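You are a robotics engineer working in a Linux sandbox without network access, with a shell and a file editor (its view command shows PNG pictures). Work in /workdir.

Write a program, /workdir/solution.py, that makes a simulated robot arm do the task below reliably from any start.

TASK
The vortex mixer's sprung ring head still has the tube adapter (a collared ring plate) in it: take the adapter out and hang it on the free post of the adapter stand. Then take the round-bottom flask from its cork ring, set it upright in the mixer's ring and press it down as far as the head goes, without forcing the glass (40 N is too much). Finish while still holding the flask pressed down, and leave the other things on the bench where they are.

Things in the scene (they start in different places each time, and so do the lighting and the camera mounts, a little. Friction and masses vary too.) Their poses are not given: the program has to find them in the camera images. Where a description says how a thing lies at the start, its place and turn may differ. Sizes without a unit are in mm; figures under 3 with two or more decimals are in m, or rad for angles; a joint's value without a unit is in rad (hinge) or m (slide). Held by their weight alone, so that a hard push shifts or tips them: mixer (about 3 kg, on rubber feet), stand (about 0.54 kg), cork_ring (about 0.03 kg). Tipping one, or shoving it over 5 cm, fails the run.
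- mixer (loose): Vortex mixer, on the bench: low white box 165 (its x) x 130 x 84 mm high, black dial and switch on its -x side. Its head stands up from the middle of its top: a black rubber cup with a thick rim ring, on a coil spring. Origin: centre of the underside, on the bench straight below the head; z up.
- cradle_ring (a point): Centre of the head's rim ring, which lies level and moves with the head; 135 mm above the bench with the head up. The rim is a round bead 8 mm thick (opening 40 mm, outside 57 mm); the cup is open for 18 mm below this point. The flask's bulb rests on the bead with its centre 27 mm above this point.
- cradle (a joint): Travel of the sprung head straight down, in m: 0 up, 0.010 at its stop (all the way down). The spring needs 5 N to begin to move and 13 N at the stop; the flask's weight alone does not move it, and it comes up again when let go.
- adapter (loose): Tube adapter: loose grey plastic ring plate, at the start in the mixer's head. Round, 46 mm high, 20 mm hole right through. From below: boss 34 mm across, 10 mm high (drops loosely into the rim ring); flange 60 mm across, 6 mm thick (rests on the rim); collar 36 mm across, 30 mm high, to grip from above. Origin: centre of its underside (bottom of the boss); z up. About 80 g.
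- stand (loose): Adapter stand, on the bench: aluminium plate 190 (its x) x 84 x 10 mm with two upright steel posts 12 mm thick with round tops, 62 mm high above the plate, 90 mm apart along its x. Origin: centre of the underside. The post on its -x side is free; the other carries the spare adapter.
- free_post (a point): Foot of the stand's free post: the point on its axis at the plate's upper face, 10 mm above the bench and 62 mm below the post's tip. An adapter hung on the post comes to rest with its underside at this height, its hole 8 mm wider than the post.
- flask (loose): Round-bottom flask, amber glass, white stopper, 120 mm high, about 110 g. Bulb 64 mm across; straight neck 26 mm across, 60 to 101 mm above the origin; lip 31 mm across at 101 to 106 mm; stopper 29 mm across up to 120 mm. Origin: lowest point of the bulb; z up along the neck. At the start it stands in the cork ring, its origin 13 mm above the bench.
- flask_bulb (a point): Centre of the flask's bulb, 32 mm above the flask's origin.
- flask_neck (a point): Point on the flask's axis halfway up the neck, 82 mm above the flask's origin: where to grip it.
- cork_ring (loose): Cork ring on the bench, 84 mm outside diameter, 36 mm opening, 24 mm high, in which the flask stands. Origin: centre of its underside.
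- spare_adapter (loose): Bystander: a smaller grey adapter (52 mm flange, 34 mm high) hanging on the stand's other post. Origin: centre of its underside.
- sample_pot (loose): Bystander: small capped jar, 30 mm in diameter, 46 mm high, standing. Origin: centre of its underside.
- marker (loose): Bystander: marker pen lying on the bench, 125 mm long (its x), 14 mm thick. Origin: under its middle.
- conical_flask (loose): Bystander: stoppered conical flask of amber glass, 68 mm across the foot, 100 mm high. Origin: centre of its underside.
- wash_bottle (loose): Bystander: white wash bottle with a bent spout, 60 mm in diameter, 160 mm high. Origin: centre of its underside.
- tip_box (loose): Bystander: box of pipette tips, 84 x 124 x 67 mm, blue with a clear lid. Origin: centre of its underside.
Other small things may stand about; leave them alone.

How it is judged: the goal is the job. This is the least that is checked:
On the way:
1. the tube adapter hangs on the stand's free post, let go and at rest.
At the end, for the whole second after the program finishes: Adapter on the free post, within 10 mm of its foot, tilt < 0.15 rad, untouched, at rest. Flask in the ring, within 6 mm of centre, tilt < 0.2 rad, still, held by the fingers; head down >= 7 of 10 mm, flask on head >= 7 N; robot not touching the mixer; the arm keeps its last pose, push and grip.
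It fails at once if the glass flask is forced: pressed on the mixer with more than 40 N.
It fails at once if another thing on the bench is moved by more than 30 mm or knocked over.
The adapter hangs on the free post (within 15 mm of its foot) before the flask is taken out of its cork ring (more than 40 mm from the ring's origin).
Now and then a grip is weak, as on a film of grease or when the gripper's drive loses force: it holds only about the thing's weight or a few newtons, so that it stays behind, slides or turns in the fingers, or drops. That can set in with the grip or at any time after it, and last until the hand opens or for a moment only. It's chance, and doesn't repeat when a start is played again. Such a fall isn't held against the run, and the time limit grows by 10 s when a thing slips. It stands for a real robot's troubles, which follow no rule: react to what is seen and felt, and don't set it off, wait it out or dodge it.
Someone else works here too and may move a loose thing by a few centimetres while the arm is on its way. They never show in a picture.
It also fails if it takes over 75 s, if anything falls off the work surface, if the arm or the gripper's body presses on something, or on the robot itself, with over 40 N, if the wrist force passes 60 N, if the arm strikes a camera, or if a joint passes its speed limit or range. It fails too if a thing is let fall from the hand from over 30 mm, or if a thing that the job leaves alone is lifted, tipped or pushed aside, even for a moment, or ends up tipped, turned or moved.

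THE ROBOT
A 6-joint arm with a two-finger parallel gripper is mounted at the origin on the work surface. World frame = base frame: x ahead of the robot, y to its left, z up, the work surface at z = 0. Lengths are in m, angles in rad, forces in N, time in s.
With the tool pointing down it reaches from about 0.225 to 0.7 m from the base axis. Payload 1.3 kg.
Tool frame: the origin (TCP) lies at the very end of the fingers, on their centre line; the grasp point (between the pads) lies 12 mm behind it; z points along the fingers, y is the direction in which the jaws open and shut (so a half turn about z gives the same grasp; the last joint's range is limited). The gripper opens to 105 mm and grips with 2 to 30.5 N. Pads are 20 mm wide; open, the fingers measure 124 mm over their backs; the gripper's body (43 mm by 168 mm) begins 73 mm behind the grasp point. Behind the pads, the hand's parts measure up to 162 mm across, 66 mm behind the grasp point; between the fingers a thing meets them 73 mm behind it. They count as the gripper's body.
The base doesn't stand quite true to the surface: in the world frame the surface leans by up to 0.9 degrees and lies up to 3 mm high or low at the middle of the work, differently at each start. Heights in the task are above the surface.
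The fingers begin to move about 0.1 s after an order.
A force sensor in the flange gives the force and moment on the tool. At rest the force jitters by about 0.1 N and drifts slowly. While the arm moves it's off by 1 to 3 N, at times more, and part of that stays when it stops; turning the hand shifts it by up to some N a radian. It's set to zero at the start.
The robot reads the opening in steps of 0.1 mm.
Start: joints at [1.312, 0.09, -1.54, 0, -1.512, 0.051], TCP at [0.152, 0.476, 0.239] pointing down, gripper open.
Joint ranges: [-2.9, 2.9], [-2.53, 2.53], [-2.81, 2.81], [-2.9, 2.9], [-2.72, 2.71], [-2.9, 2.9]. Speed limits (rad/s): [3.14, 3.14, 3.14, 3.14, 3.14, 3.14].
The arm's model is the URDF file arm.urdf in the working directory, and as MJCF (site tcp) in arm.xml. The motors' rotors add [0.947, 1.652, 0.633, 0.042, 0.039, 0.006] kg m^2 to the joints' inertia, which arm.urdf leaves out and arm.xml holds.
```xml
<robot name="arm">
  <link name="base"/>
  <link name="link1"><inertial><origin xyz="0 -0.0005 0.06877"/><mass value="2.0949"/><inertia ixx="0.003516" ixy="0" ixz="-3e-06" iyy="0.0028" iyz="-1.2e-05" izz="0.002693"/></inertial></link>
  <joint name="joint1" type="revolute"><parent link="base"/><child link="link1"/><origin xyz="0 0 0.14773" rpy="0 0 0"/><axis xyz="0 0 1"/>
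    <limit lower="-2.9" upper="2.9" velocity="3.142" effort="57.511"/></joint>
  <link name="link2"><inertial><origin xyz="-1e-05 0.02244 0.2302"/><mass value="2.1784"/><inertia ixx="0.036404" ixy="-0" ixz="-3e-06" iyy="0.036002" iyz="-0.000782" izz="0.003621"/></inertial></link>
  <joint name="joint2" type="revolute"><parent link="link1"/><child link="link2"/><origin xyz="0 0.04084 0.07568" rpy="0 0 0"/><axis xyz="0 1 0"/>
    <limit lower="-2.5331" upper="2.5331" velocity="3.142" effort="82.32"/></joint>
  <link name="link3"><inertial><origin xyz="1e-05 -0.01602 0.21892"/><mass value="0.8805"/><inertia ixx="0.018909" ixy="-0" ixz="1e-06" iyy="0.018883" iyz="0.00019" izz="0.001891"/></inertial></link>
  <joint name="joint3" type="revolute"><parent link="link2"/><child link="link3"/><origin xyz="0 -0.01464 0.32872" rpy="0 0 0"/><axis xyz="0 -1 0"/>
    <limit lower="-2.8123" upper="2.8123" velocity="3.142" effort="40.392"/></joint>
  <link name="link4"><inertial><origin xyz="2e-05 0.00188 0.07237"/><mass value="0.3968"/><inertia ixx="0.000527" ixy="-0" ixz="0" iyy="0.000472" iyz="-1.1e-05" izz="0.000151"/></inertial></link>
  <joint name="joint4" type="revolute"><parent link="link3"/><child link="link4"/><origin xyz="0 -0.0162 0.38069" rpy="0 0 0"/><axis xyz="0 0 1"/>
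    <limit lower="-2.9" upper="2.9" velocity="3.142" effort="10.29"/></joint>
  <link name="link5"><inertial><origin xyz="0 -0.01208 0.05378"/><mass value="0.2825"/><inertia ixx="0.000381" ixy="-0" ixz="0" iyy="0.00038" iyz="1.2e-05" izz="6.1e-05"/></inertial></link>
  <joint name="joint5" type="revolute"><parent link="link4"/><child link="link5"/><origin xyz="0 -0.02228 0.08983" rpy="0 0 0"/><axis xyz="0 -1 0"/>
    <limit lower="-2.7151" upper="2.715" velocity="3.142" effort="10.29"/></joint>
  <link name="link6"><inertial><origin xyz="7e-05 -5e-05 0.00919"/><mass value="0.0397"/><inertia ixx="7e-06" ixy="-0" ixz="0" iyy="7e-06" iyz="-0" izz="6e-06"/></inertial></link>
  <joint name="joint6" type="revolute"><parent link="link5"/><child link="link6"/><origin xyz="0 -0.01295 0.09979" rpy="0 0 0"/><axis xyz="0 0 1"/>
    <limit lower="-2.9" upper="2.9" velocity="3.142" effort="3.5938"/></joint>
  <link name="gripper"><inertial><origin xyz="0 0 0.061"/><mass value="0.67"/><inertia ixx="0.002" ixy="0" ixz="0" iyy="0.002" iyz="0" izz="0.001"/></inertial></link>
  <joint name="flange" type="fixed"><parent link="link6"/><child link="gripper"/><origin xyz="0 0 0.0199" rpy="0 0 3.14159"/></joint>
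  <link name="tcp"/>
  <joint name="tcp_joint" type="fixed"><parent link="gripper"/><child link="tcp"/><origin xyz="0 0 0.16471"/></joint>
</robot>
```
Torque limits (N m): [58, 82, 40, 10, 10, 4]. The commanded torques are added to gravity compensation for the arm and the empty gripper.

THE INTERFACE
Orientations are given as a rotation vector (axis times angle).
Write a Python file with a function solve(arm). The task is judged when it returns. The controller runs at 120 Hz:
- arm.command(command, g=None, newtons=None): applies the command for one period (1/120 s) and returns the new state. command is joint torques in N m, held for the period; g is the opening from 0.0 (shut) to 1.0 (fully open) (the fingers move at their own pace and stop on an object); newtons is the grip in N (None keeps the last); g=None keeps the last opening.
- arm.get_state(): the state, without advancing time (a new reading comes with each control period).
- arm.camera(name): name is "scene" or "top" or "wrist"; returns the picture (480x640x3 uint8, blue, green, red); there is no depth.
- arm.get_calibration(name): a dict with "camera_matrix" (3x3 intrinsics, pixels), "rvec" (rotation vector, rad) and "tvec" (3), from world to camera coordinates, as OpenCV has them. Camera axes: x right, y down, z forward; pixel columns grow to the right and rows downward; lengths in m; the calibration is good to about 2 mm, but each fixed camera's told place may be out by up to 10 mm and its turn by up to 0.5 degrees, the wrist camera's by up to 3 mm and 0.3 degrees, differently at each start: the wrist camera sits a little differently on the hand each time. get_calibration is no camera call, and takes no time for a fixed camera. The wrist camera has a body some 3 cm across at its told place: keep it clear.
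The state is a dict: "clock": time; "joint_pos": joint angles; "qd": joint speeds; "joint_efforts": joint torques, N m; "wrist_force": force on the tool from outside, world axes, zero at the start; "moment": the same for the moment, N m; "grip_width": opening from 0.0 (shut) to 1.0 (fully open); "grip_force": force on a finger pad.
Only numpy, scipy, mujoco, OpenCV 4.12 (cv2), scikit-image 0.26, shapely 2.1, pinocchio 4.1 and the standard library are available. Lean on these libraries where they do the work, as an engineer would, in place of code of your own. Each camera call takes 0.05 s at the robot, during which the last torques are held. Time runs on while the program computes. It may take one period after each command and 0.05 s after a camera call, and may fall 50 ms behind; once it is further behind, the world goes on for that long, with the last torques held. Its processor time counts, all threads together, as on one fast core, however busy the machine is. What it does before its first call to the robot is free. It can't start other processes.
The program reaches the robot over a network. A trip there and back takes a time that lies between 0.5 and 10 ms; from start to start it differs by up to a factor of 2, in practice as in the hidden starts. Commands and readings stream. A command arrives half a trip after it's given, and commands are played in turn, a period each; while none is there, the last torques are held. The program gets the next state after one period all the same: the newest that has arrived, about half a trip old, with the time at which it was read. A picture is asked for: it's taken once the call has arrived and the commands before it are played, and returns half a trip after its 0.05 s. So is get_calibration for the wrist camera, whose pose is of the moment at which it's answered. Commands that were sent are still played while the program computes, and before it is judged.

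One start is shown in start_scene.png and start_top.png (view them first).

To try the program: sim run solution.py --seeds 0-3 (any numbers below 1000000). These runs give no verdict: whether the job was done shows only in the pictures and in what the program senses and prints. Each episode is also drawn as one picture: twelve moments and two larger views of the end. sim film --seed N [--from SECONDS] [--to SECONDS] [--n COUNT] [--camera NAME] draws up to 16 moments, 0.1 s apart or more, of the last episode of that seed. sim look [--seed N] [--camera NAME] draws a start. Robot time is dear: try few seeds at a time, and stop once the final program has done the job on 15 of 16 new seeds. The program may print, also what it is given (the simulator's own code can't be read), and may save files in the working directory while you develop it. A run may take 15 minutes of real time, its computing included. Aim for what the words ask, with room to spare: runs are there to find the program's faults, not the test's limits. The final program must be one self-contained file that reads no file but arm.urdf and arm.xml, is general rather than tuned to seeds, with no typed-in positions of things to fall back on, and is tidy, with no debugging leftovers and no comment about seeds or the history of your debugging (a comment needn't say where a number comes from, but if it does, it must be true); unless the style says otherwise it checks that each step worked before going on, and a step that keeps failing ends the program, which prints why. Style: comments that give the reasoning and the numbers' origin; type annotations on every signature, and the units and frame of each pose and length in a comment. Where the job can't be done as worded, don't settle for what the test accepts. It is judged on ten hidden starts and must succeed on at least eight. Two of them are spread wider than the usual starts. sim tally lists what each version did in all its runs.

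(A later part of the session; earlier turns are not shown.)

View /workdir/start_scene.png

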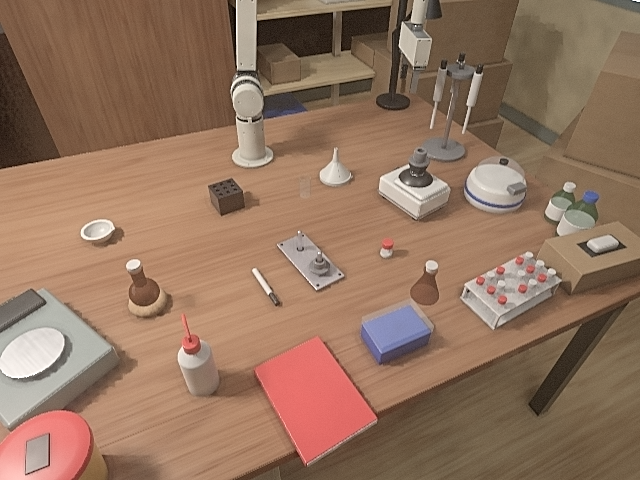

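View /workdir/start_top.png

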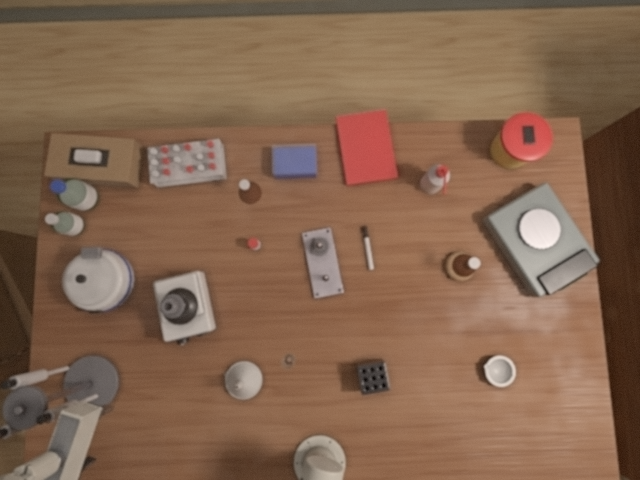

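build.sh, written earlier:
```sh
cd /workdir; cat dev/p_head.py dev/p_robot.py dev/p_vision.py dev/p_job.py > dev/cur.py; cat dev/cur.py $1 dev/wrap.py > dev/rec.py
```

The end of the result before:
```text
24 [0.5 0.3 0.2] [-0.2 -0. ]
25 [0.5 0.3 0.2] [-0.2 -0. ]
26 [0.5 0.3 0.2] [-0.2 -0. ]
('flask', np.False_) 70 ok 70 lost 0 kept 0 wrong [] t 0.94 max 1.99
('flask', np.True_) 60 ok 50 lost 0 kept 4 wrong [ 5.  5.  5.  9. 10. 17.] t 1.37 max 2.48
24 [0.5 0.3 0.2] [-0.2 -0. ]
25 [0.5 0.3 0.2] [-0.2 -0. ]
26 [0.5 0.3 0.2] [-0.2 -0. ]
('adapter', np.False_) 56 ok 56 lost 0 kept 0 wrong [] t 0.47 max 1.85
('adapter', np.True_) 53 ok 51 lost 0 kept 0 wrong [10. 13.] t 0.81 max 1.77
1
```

```bash
cd /workdir && sh dev/build.sh "dev/inj.py dev/shift2.py" && python dev/lint.py && echo '[{"item":"flask","kind":"weak","press":2,"N":2}]' > dev/inj.json && sim run dev/rec.py --seeds 19
```

```text
nodoc __init__; nodoc __init__; 
unused ['__matmul__', 'disableflags', 'annotations']
1536
seed 19: ran (43.03 s, 3.91 s of it while the program computed)
  peaks (forces smoothed over 0.04 s; joint_speed as a share of its limit): {'wrist_N': 20.26, 'joint_speed': 0.54}
  printed:
    OFFSET [ 0.   -0.04  0.  ]
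    OFFSET [-0.014  0.037  0.   ]
    OFFSET [0.004 0.04  0.   ]
    OFFSET [-0.031 -0.025  0.   ]
    INJECT {'item': 'flask', 'kind': 'weak', 'press': 2, 'N': 2} t=30.5 [0.507 0.312 0.198]
    34.2 s, move_flask: the press is not right: 11.4 N, 16.1 mm of travel, grip 30 N, 0.7 mm off centre, tilt 0.04 rad
    Pressed: 19.0 N, 11.3 mm of travel, grip 30 N, 0.8 mm off centre, tilt 0.04 rad.
    41.7 s: adapter hung up, flask held down in the mixer's head.
    saved data/r226516687.pkl
seed 19 drawn, picture: /workdir/pics/film_41_19.png
1 run
```

```bash
cd /workdir && cp dev/cur.py solution.py && sim run solution.py --seeds 2000-2003 | grep -v drawn
```

```text
seed 2000: ran (30.55 s, 1.34 s of it while the program computed)
  peaks (forces smoothed over 0.04 s; joint_speed as a share of its limit): {'wrist_N': 19.7, 'joint_speed': 0.54}
  printed:
    Pressed: 20.8 N, 10.6 mm of travel, grip 30 N, 0.7 mm off centre, tilt 0.00 rad.
    29.2 s: adapter hung up, flask held down in the mixer's head.
seed 2001: ran (32.47 s, 2.37 s of it while the program computed)
  peaks (forces smoothed over 0.04 s; joint_speed as a share of its limit): {'wrist_N': 19.76, 'joint_speed': 0.54}
  printed:
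    Pressed: 20.6 N, 10.7 mm of travel, grip 30 N, 0.6 mm off centre, tilt 0.00 rad.
    31.2 s: adapter hung up, flask held down in the mixer's head.
seed 2002: ran (31.13 s, 1.6 s of it while the program computed)
  peaks (forces smoothed over 0.04 s; joint_speed as a share of its limit): {'wrist_N': 19.65, 'joint_speed': 0.54}
  printed:
    Pressed: 18.7 N, 10.8 mm of travel, grip 30 N, 0.8 mm off centre, tilt 0.02 rad.
    29.8 s: adapter hung up, flask held down in the mixer's head.
seed 2003: ran (31.12 s, 2.4 s of it while the program computed)
  peaks (forces smoothed over 0.04 s; joint_speed as a share of its limit): {'wrist_N': 19.13, 'joint_speed': 0.54}
  printed:
    Pressed: 20.8 N, 10.7 mm of travel, grip 30 N, 1.7 mm off centre, tilt 0.00 rad.
    29.8 s: adapter hung up, flask held down in the mixer's head.
4 run
```

```bash
cd /workdir && sim run solution.py --seeds 2004-2009 | grep -v drawn
```

```text
seed 2004: ran (31.9 s, 1.49 s of it while the program computed)
  peaks (forces smoothed over 0.04 s; joint_speed as a share of its limit): {'wrist_N': 19.89, 'joint_speed': 0.54}
  printed:
    Pressed: 20.6 N, 10.5 mm of travel, grip 30 N, 0.5 mm off centre, tilt 0.00 rad.
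    30.6 s: adapter hung up, flask held down in the mixer's head.
seed 2005: ran (29.77 s, 1.3 s of it while the program computed)
  peaks (forces smoothed over 0.04 s; joint_speed as a share of its limit): {'wrist_N': 19.28, 'joint_speed': 0.54}
  printed:
    Pressed: 21.1 N, 10.8 mm of travel, grip 30 N, 0.3 mm off centre, tilt 0.02 rad.
    28.5 s: adapter hung up, flask held down in the mixer's head.
seed 2006: ran (30.4 s, 1.68 s of it while the program computed)
  peaks (forces smoothed over 0.04 s; joint_speed as a share of its limit): {'wrist_N': 19.52, 'joint_speed': 0.54}
  printed:
    Pressed: 21.2 N, 10.5 mm of travel, grip 30 N, 0.4 mm off centre, tilt 0.00 rad.
    29.1 s: adapter hung up, flask held down in the mixer's head.
seed 2007: ran (37.27 s, 2.73 s of it while the program computed)
  peaks (forces smoothed over 0.04 s; joint_speed as a share of its limit): {'wrist_N': 20.48, 'joint_speed': 0.54}
  printed:
    11.1 s, move_adapter: a weak grip on the adapter: 15 N, and it slid by 0 mm
    Pressed: 20.9 N, 10.9 mm of travel, grip 30 N, 0.3 mm off centre, tilt 0.02 rad.
    36.0 s: adapter hung up, flask held down in the mixer's head.
seed 2008: ran (34.08 s, 1.54 s of it while the program computed)
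  peaks (forces smoothed over 0.04 s; joint_speed as a share of its limit): {'wrist_N': 18.9, 'joint_speed': 0.54}
  printed:
    Pressed: 19.8 N, 10.8 mm of travel, grip 30 N, 0.6 mm off centre, tilt 0.00 rad.
    32.8 s: adapter hung up, flask held down in the mixer's head.
seed 2009: ran (32.11 s, 2.12 s of it while the program computed)
  peaks (forces smoothed over 0.04 s; joint_speed as a share of its limit): {'wrist_N': 19.51, 'joint_speed': 0.54}
  printed:
    Pressed: 19.9 N, 11.4 mm of travel, grip 30 N, 1.4 mm off centre, tilt 0.07 rad.
    30.8 s: adapter hung up, flask held down in the mixer's head.
6 run
```

```bash
cd /workdir && sim run solution.py --seeds 2010-2015 | grep -v drawn; sim tally
```

```text
seed 2010: ran (29.82 s, 2.22 s of it while the program computed)
  peaks (forces smoothed over 0.04 s; joint_speed as a share of its limit): {'wrist_N': 19.8, 'joint_speed': 0.54}
  printed:
    Pressed: 19.3 N, 11.1 mm of travel, grip 30 N, 0.5 mm off centre, tilt 0.04 rad.
    28.5 s: adapter hung up, flask held down in the mixer's head.
seed 2011: ran (31.46 s, 1.38 s of it while the program computed)
  peaks (forces smoothed over 0.04 s; joint_speed as a share of its limit): {'wrist_N': 19.08, 'joint_speed': 0.54}
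  printed:
    Pressed: 20.5 N, 11.0 mm of travel, grip 30 N, 0.7 mm off centre, tilt 0.03 rad.
    30.1 s: adapter hung up, flask held down in the mixer's head.
seed 2012: ran (32.1 s, 1.74 s of it while the program computed)
  peaks (forces smoothed over 0.04 s; joint_speed as a share of its limit): {'wrist_N': 19.89, 'joint_speed': 0.54}
  printed:
    Pressed: 19.9 N, 10.6 mm of travel, grip 30 N, 1.3 mm off centre, tilt 0.00 rad.
    30.8 s: adapter hung up, flask held down in the mixer's head.
seed 2013: ran (32.73 s, 1.4 s of it while the program computed)
  peaks (forces smoothed over 0.04 s; joint_speed as a share of its limit): {'wrist_N': 19.19, 'joint_speed': 0.54}
  printed:
    Pressed: 18.8 N, 10.7 mm of travel, grip 30 N, 0.1 mm off centre, tilt 0.02 rad.
    31.4 s: adapter hung up, flask held down in the mixer's head.
seed 2014: ran (31.68 s, 1.48 s of it while the program computed)
  peaks (forces smoothed over 0.04 s; joint_speed as a share of its limit): {'wrist_N': 19.09, 'joint_speed': 0.54}
  printed:
    Pressed: 20.3 N, 10.6 mm of travel, grip 30 N, 0.5 mm off centre, tilt 0.00 rad.
    30.4 s: adapter hung up, flask held down in the mixer's head.
seed 2015: ran (30.37 s, 1.18 s of it while the program computed)
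  peaks (forces smoothed over 0.04 s; joint_speed as a share of its limit): {'wrist_N': 19.7, 'joint_speed': 0.54}
  printed:
    Pressed: 20.3 N, 10.7 mm of travel, grip 30 N, 0.5 mm off centre, tilt 0.00 rad.
    29.1 s: adapter hung up, flask held down in the mixer's head.
6 run
versions 1-5: 15 runs
version 6, dev/rec.py: 2 runs, on seeds 1-2; peak wrist force 26 N, highest fall 141 mm, largest shift of a thing to be left alone 24 mm
version 7, dev/rec.py: 2 runs, on seeds 1-2; peak wrist force 20 N, highest fall 128 mm, largest shift of a thing to be left alone 86 mm
version 8, dev/rec.py: 3 runs, on seeds 7-9; peak wrist force 26 N, highest fall 146 mm, largest shift of a thing to be left alone 86 mm
version 9, dev/rec.py: 2 runs, on seeds 60,111; peak wrist force 19 N, highest fall 0 mm, largest shift of a thing to be left alone 0 mm
version 10, dev/rec.py: 4 runs, on seeds 12-15; peak wrist force 19 N, highest fall 146 mm, largest shift of a thing to be left alone 8 mm
version 11, dev/rec.py: 2 runs, on seeds 13,16; peak wrist force 20 N, highest fall 142 mm, largest shift of a thing to be left alone 99 mm
version 12, dev/rec.py: 2 runs, on seeds 17-18; peak wrist force 20 N, highest fall 4 mm, largest shift of a thing to be left alone 1 mm
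version 13, solution.py: 4 runs, on seeds 1000-1003; peak wrist force 20 N, highest fall 0 mm, largest shift of a thing to be left alone 0 mm
version 14, dev/rec.py: 1 runs, on seeds 1002; peak wrist force 19 N, highest fall 0 mm, largest shift of a thing to be left alone 0 mm
version 15, dev/rec.py: 3 runs, on seeds 19-21; peak wrist force 20 N, highest fall 0 mm, largest shift of a thing to be left alone 0 mm
version 16, dev/rec.py: 1 runs, on seeds 19; peak wrist force 20 N, highest fall 0 mm, largest shift of a thing to be left alone 0 mm
version 17, solution.py as it stands: 16 runs, on seeds 2000-2015; peak wrist force 20 N, highest fall 0 mm, largest shift of a thing to be left alone 14 mm
```

```bash
cd /workdir && sim film --help; sim film --seed 2000 --n 2 --camera top; python -c "
import cv2,glob,os; f=max(glob.glob('pics/part*'),key=os.path.getmtime); print(f,cv2.imread(f).shape)"
```

```text
usage: sim film [-h] [--seed SEED] [--from START] [--to STOP] [--n N]
                [--camera CAMERA]

options:
  -h, --help       show this help message and exit
  --seed SEED
  --from START
  --to STOP
  --n N
  --camera CAMERA
picture: /workdir/pics/part_1_2000.png
pics/part_1_2000.png (450, 1200, 3)
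```

```bash
cd /workdir && cat > dev/diff.py <<'E'
import sys,subprocess,cv2,numpy as np
cam=sys.argv[1]; ims=[]
for k in sys.argv[2:]:
    f=subprocess.run(['sim','film','--seed',k,'--n','2','--camera',cam],capture_output=True,text=True).stdout.split()[-1]
    im=cv2.imread(f); a,b=im[:,:600],im[:,600:]
    g=lambda x: cv2.cvtColor(x,cv2.COLOR_BGR2GRAY)
    o=np.dstack([g(a),g(a),g(b)]); o=cv2.convertScaleAbs(o,alpha=1.3)[70:]; cv2.putText(o,k,(5,25),0,.8,(0,255,255),2); ims.append(o)
ims+=[ims[0]*0]*(-len(ims)%3); cv2.imwrite('/tmp/m.png',np.vstack([np.hstack(ims[i:i+3]) for i in range(0,len(ims),3)]))
E
python dev/diff.py top $(seq 2000 2008); cp /tmp/m.png /tmp/m1.png; python dev/diff.py top $(seq 2009 2015) 13 16
```

View /tmp/m1.png

View /tmp/m.png

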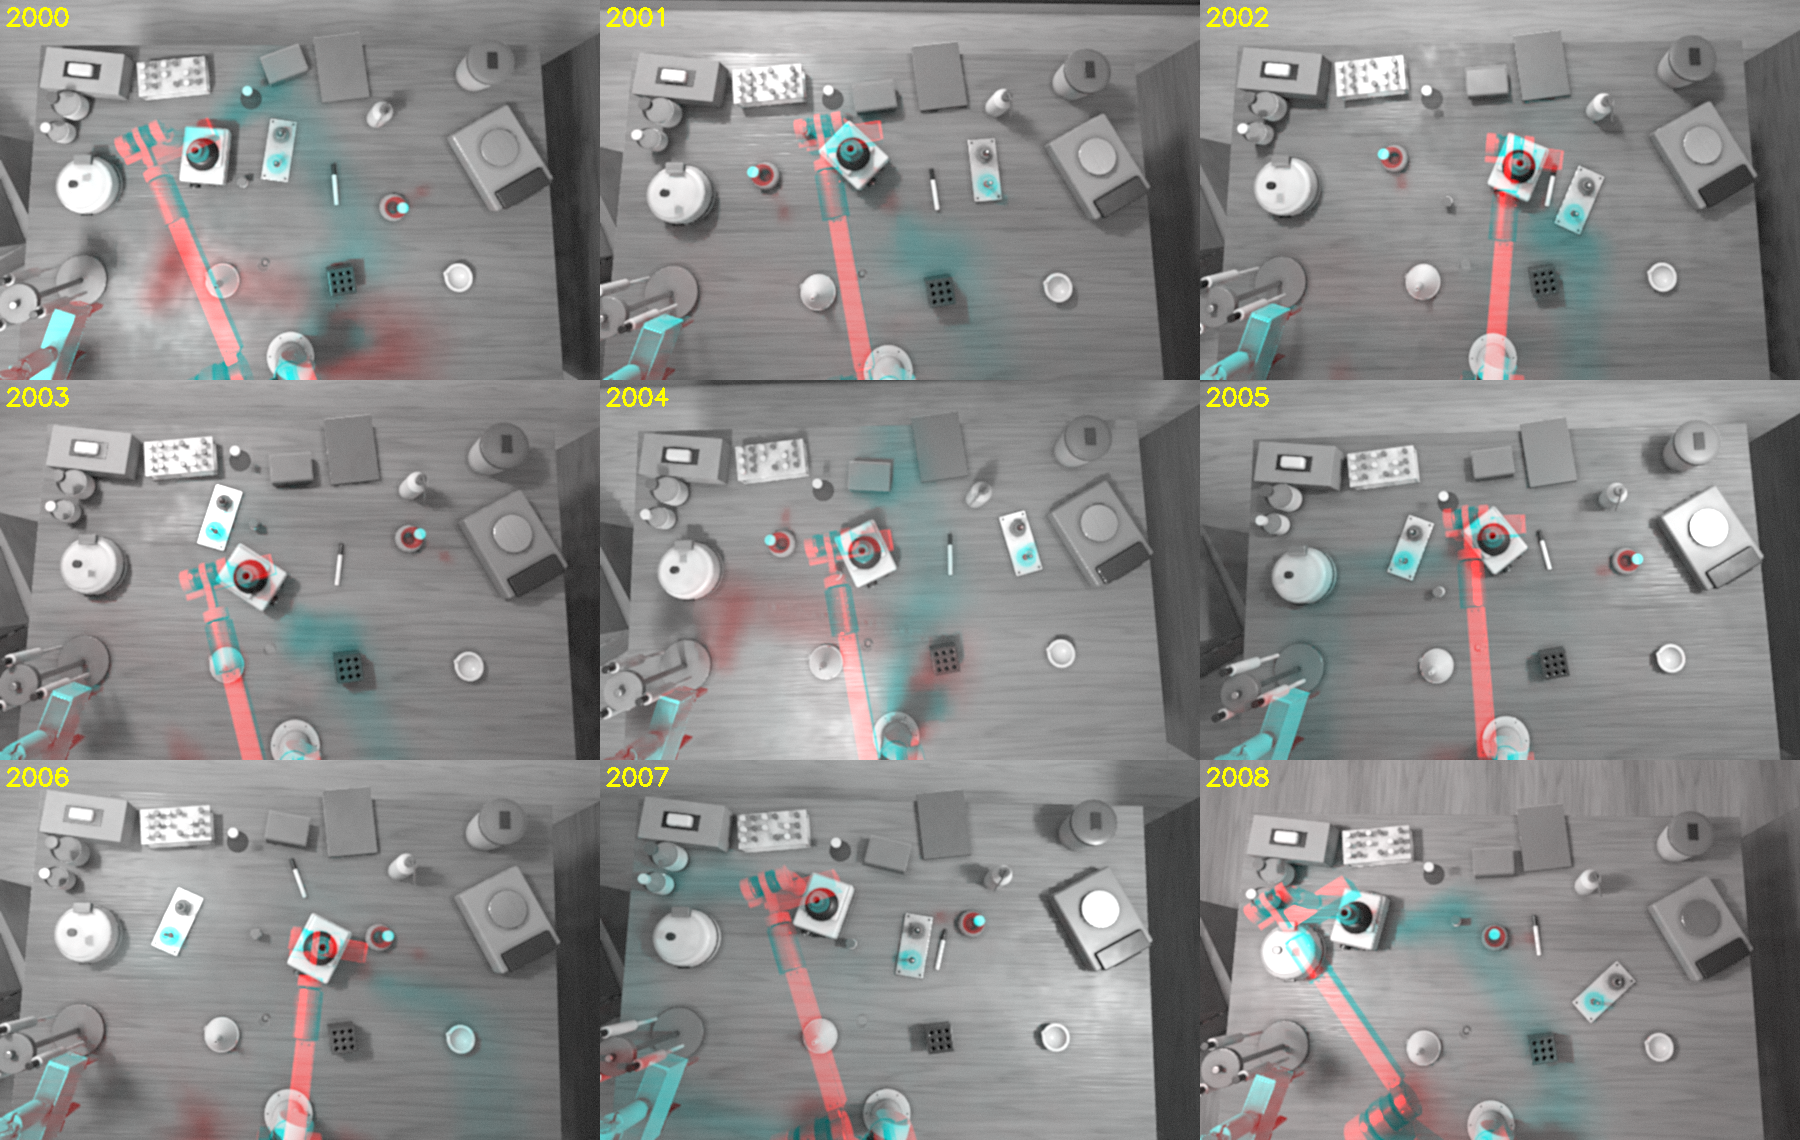

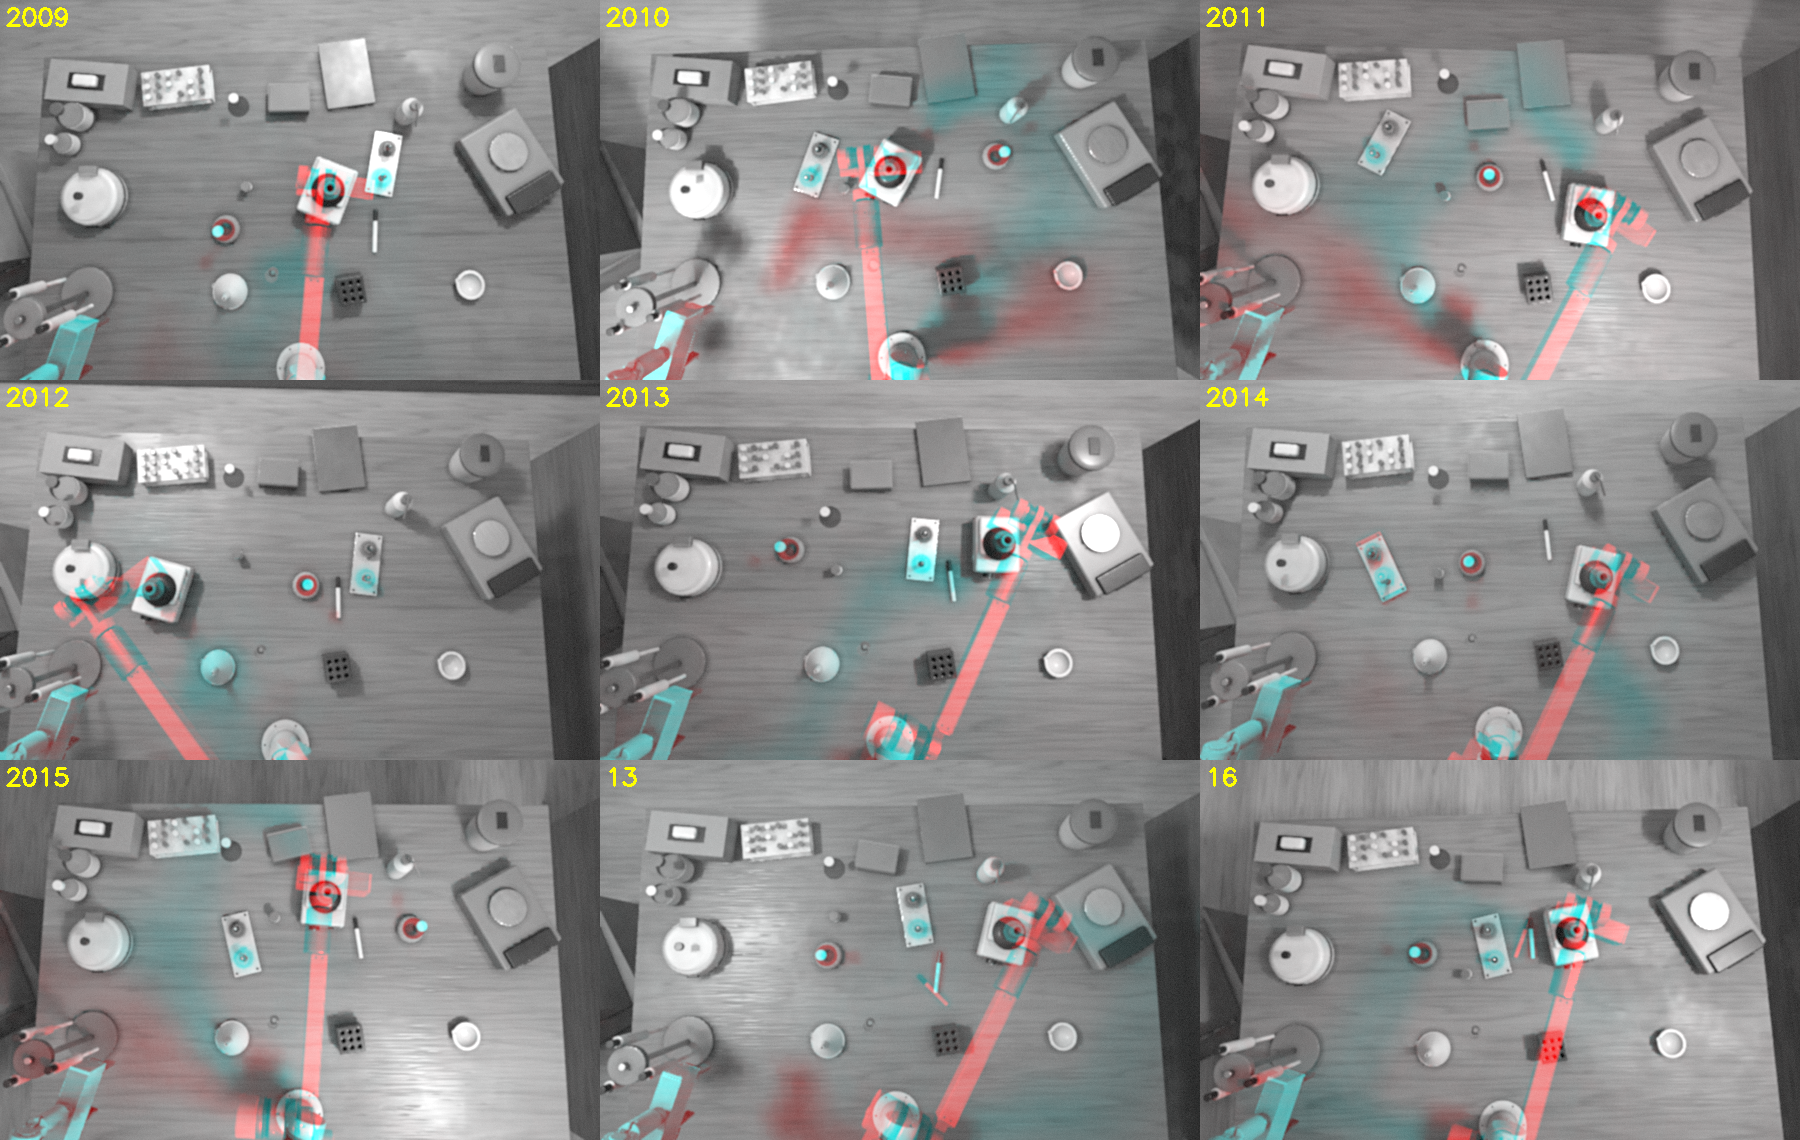

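```bash
cd /workdir && sim film --seed 2014 --from 0 --to 22.5 --n 16 --camera scene; sim film --seed 13 --from 26.7 --to 28.9 --n 12 --camera scene
```

```text
picture: /workdir/pics/part_20_2014.png
picture: /workdir/pics/part_21_13.png
```

View /workdir/pics/part_20_2014.png

View /workdir/pics/part_21_13.png

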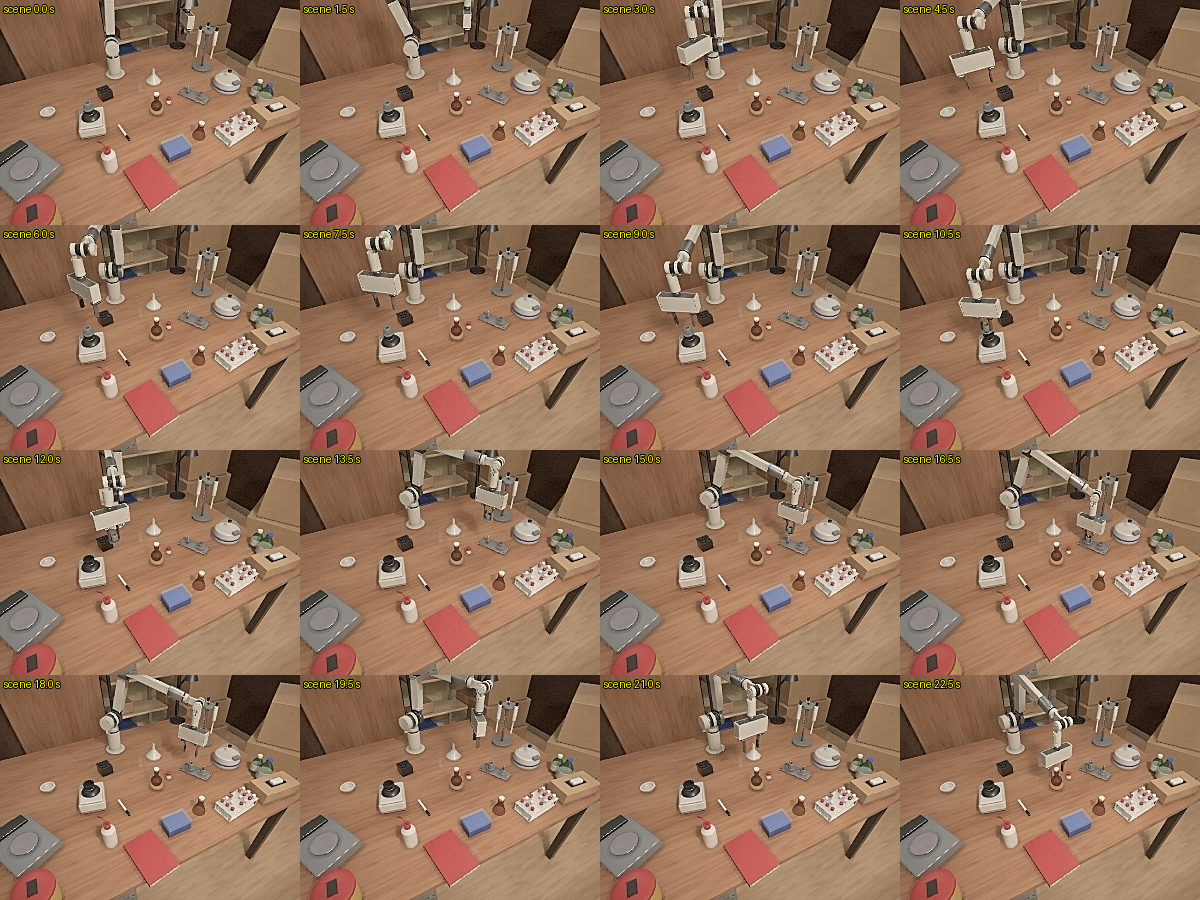

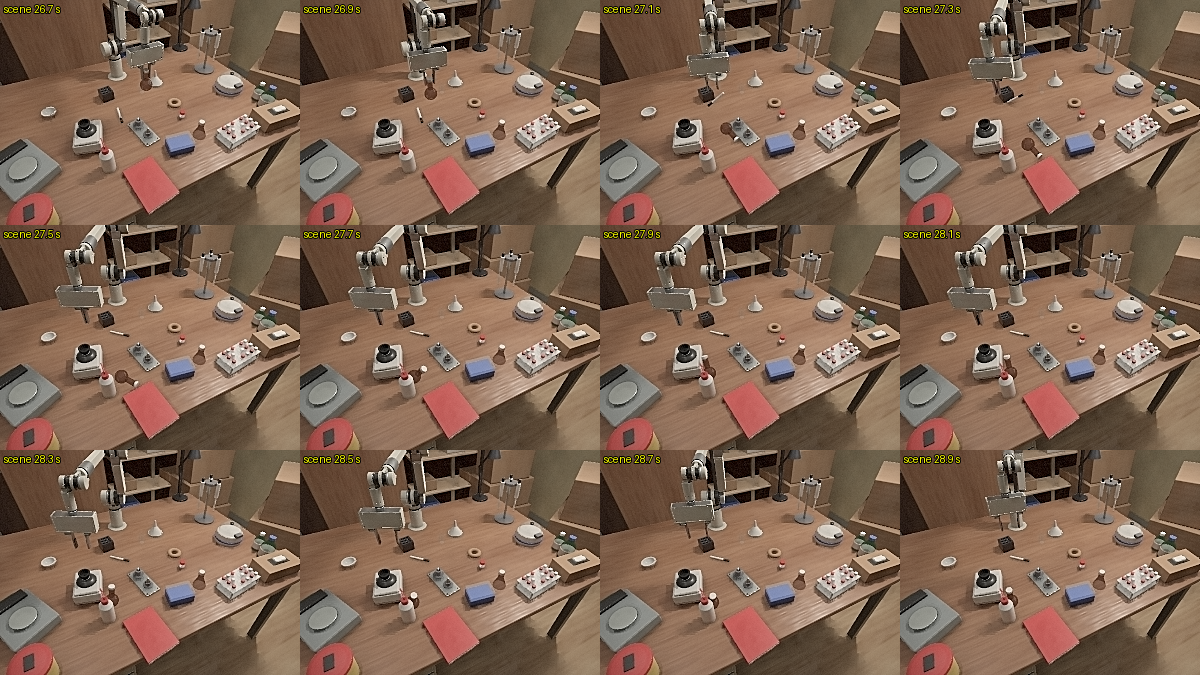

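```bash
cd /workdir && sim film --seed 2014 --from 15.0 --to 18.0 --n 16 --camera wrist; sim film --seed 2014 --from 15.0 --to 18.0 --n 16 --camera scene
```

```text
picture: /workdir/pics/part_22_2014.png
picture: /workdir/pics/part_23_2014.png
```

View /workdir/pics/part_22_2014.png

```bash
cd /workdir && python -c "
import cv2,numpy as np
im=cv2.imread('pics/part_23_2014.png'); T=[cv2.resize(im[225*(k//4)+50:225*(k//4)+115,300*(k%4)+155:300*(k%4)+235],None,fx=5,fy=5,interpolation=cv2.INTER_CUBIC) for k in range(16)]
cv2.imwrite('/tmp/m.png',np.vstack([np.hstack(T[i:i+4]) for i in range(0,16,4)]))"
```

View /tmp/m.png

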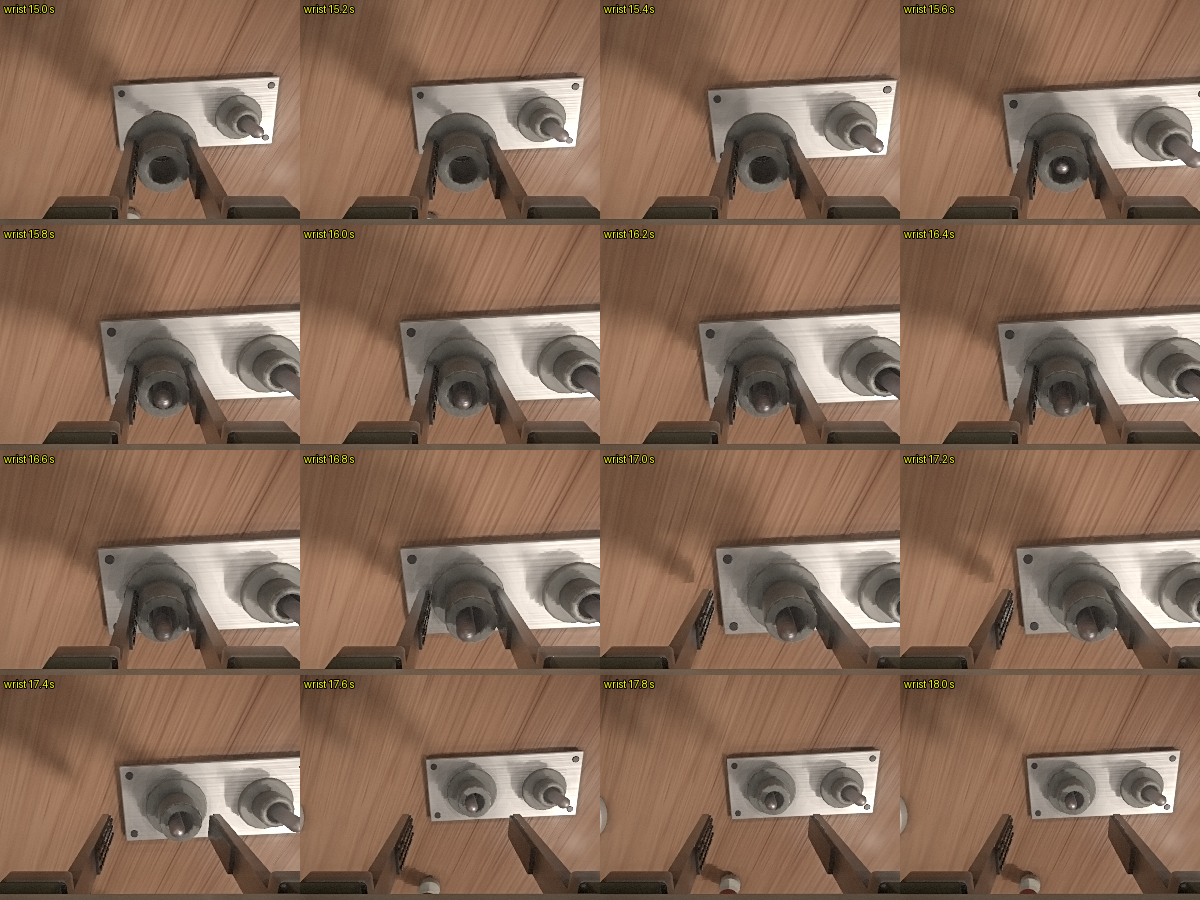

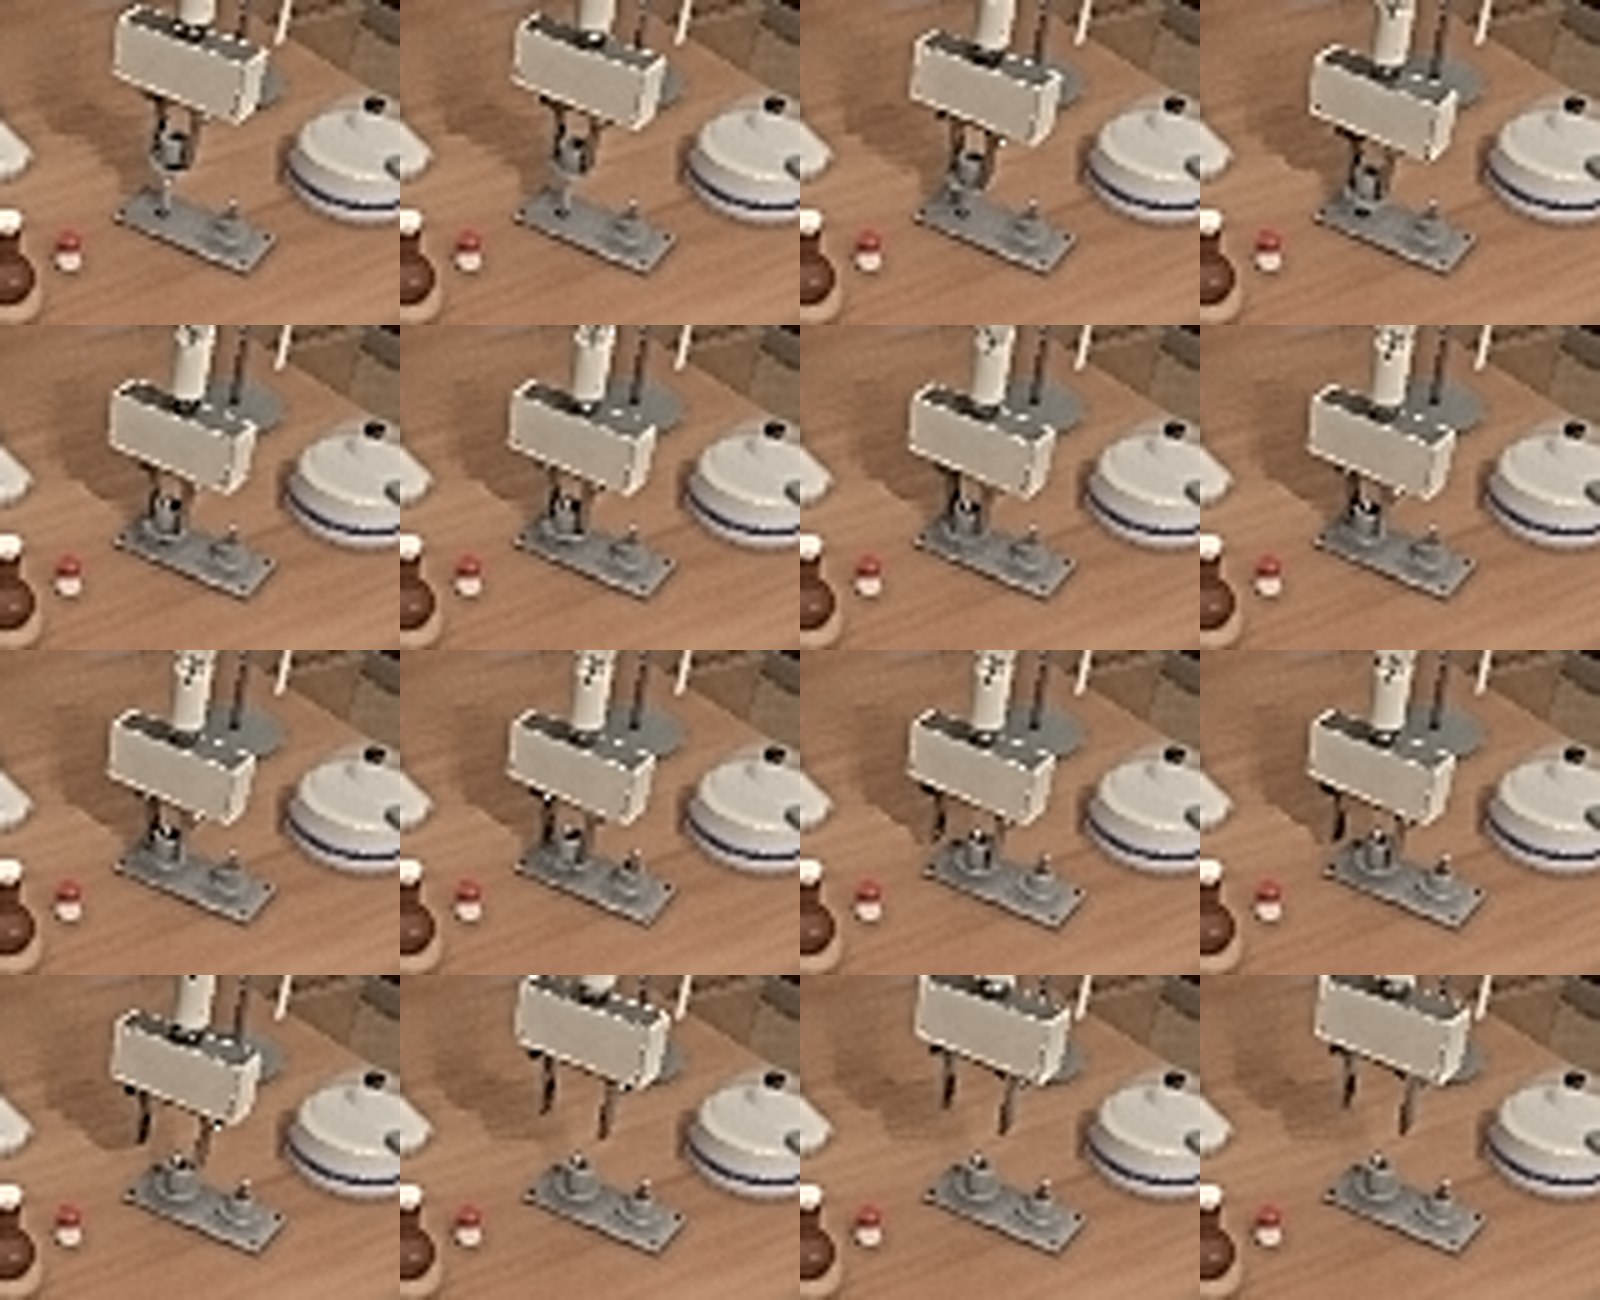

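```bash
cd /workdir && f=$(sim film --seed 2014 --from 15.8 --to 17.0 --n 4 --camera wrist | awk '{print $2}'); g=$(sim film --seed 2014 --from 10.6 --to 15.1 --n 4 --camera wrist | awk '{print $2}'); python -c "
import cv2,numpy as np
T=[]
for f in ('$g','$f'):
    im=cv2.imread(f); print(im.shape); h,w=im.shape[0]//2,im.shape[1]//2
    T.append(np.hstack([cv2.resize(cv2.convertScaleAbs(im[h*(k//2)+190:h*(k//2)+430,w*(k%2)+220:w*(k%2)+470],alpha=2),None,fx=2,fy=2,interpolation=cv2.INTER_CUBIC) for k in range(4)]))
cv2.imwrite('/tmp/m.png',np.vstack(T))"
cat > /tmp/rel.py <<'E'
import sys,pickle,glob; sys.path.insert(0,'dev')
from show import *
for fn in sorted(glob.glob('data/r2*.pkl'))[5:]:
    try: R=pickle.load(open(fn,'rb'))
    except Exception: continue
    L=np.array(R['log']); w=L[:,25]*105
    for i in np.flatnonzero((w[:-1]<37)&(w[1:]>=37)):
        if w[i-20]>33: print(fn[-10:],'t%.1f w%.1f'%(L[i,0],w[i-20]),'F before-after',L[i-12:i-6,19:22].mean(0)-L[i+35:i+40,19:22].mean(0),'max lat',np.abs(L[i:i+30,19:21]-L[i+35:i+40,19:21].mean(0)).max().round(1))
E
python /tmp/rel.py
```

View /tmp/m.png

```text
(900, 1200, 3)
(900, 1200, 3)
948040.pkl t13.7 w34.4 F before-after [0.  0.1 2.5] max lat 0.7
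949453.pkl t15.8 w36.3 F before-after [ 0.2 -0.6  3.7] max lat 1.4
949980.pkl t16.0 w36.0 F before-after [-0.3  0.1  3.4] max lat 1.5
959044.pkl t16.4 w35.4 F before-after [-0.7  0.3  3.6] max lat 1.0
059178.pkl t15.4 w35.7 F before-after [-0.3  0.5  3.5] max lat 1.2
070787.pkl t15.6 w34.7 F before-after [-0.7  0.8  4.5] max lat 1.1
289510.pkl t10.5 w35.9 F before-after [ 0.8 -2.6 -0.1] max lat 4.8
353235.pkl t11.3 w35.9 F before-after [-1.   0.4  1.3] max lat 3.4
693315.pkl t11.0 w35.9 F before-after [-2.3 -0.3 -0.8] max lat 4.3
750371.pkl t11.4 w35.9 F before-after [-2.3 -1.9 -2.3] max lat 3.1
750371.pkl t30.4 w35.4 F before-after [ 0.  -0.4  0.7] max lat 0.5
750371.pkl t42.4 w35.5 F before-after [-0.2  1.5  3.9] max lat 1.1
951538.pkl t14.1 w34.8 F before-after [-1.3  1.   4.2] max lat 1.7
962631.pkl t15.8 w35.7 F before-after [-0.8  0.6  5.4] max lat 1.8
964680.pkl t16.6 w35.4 F before-after [-0.7  0.5  4. ] max lat 1.1
851726.pkl t18.6 w36.2 F before-after [-0.7  1.   3.8] max lat 1.5
033864.pkl t17.6 w34.5 F before-after [0.3 0.2 1.1] max lat 0.5
236597.pkl t15.9 w36.2 F before-after [0.1 0.6 0.7] max lat 0.6
469987.pkl t11.3 w34.4 F before-after [0.1 1.5 0. ] max lat 2.7
469987.pkl t27.0 w34.4 F before-after [-0.4 -0.2  3.4] max lat 0.9
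533765.pkl t11.4 w35.0 F before-after [ 0.4 -1.2 -0.5] max lat 2.0
533765.pkl t30.4 w35.3 F before-after [-0.9 -0.6  0.6] max lat 0.9
533765.pkl t42.5 w35.4 F before-after [-1.2  1.1  4.6] max lat 0.9
764546.pkl t16.4 w34.6 F before-after [-1.   0.1  4.7] max lat 0.6
771965.pkl t17.3 w36.3 F before-after [-0.5  0.5  3.6] max lat 1.3
023534.pkl t10.0 w36.3 F before-after [-0.1 -0.  -0.5] max lat 2.0
023534.pkl t10.8 w41.9 F before-after [-0.1 -0.  -0. ] max lat 0.7
023534.pkl t19.7 w36.2 F before-after [0.2 0.  3.6] max lat 1.1
023534.pkl t27.2 w34.9 F before-after [ 0.2  0.1 -0. ] max lat 0.8
077631.pkl t9.8 w34.8 F before-after [-0.9 -1.  -1.9] max lat 3.8
077631.pkl t10.7 w41.9 F before-after [-0.6  0.1 -0.4] max lat 0.6
077631.pkl t20.4 w34.4 F before-after [ 0.2 -0.2  2. ] max lat 0.5
077631.pkl t28.4 w34.9 F before-after [0.1 0.  0.5] max lat 0.7
369787.pkl t17.3 w35.0 F before-after [-0.3  1.2  4.1] max lat 0.6
545487.pkl t18.1 w35.0 F before-after [-0.7  0.4  3.1] max lat 1.0
593549.pkl t18.2 w36.2 F before-after [-0.6  1.   3.2] max lat 1.3
668539.pkl t17.0 w34.6 F before-after [-0.9  0.2  3.9] max lat 0.7
516687.pkl t17.2 w34.6 F before-after [-0.5 -0.3  4.6] max lat 0.7
```

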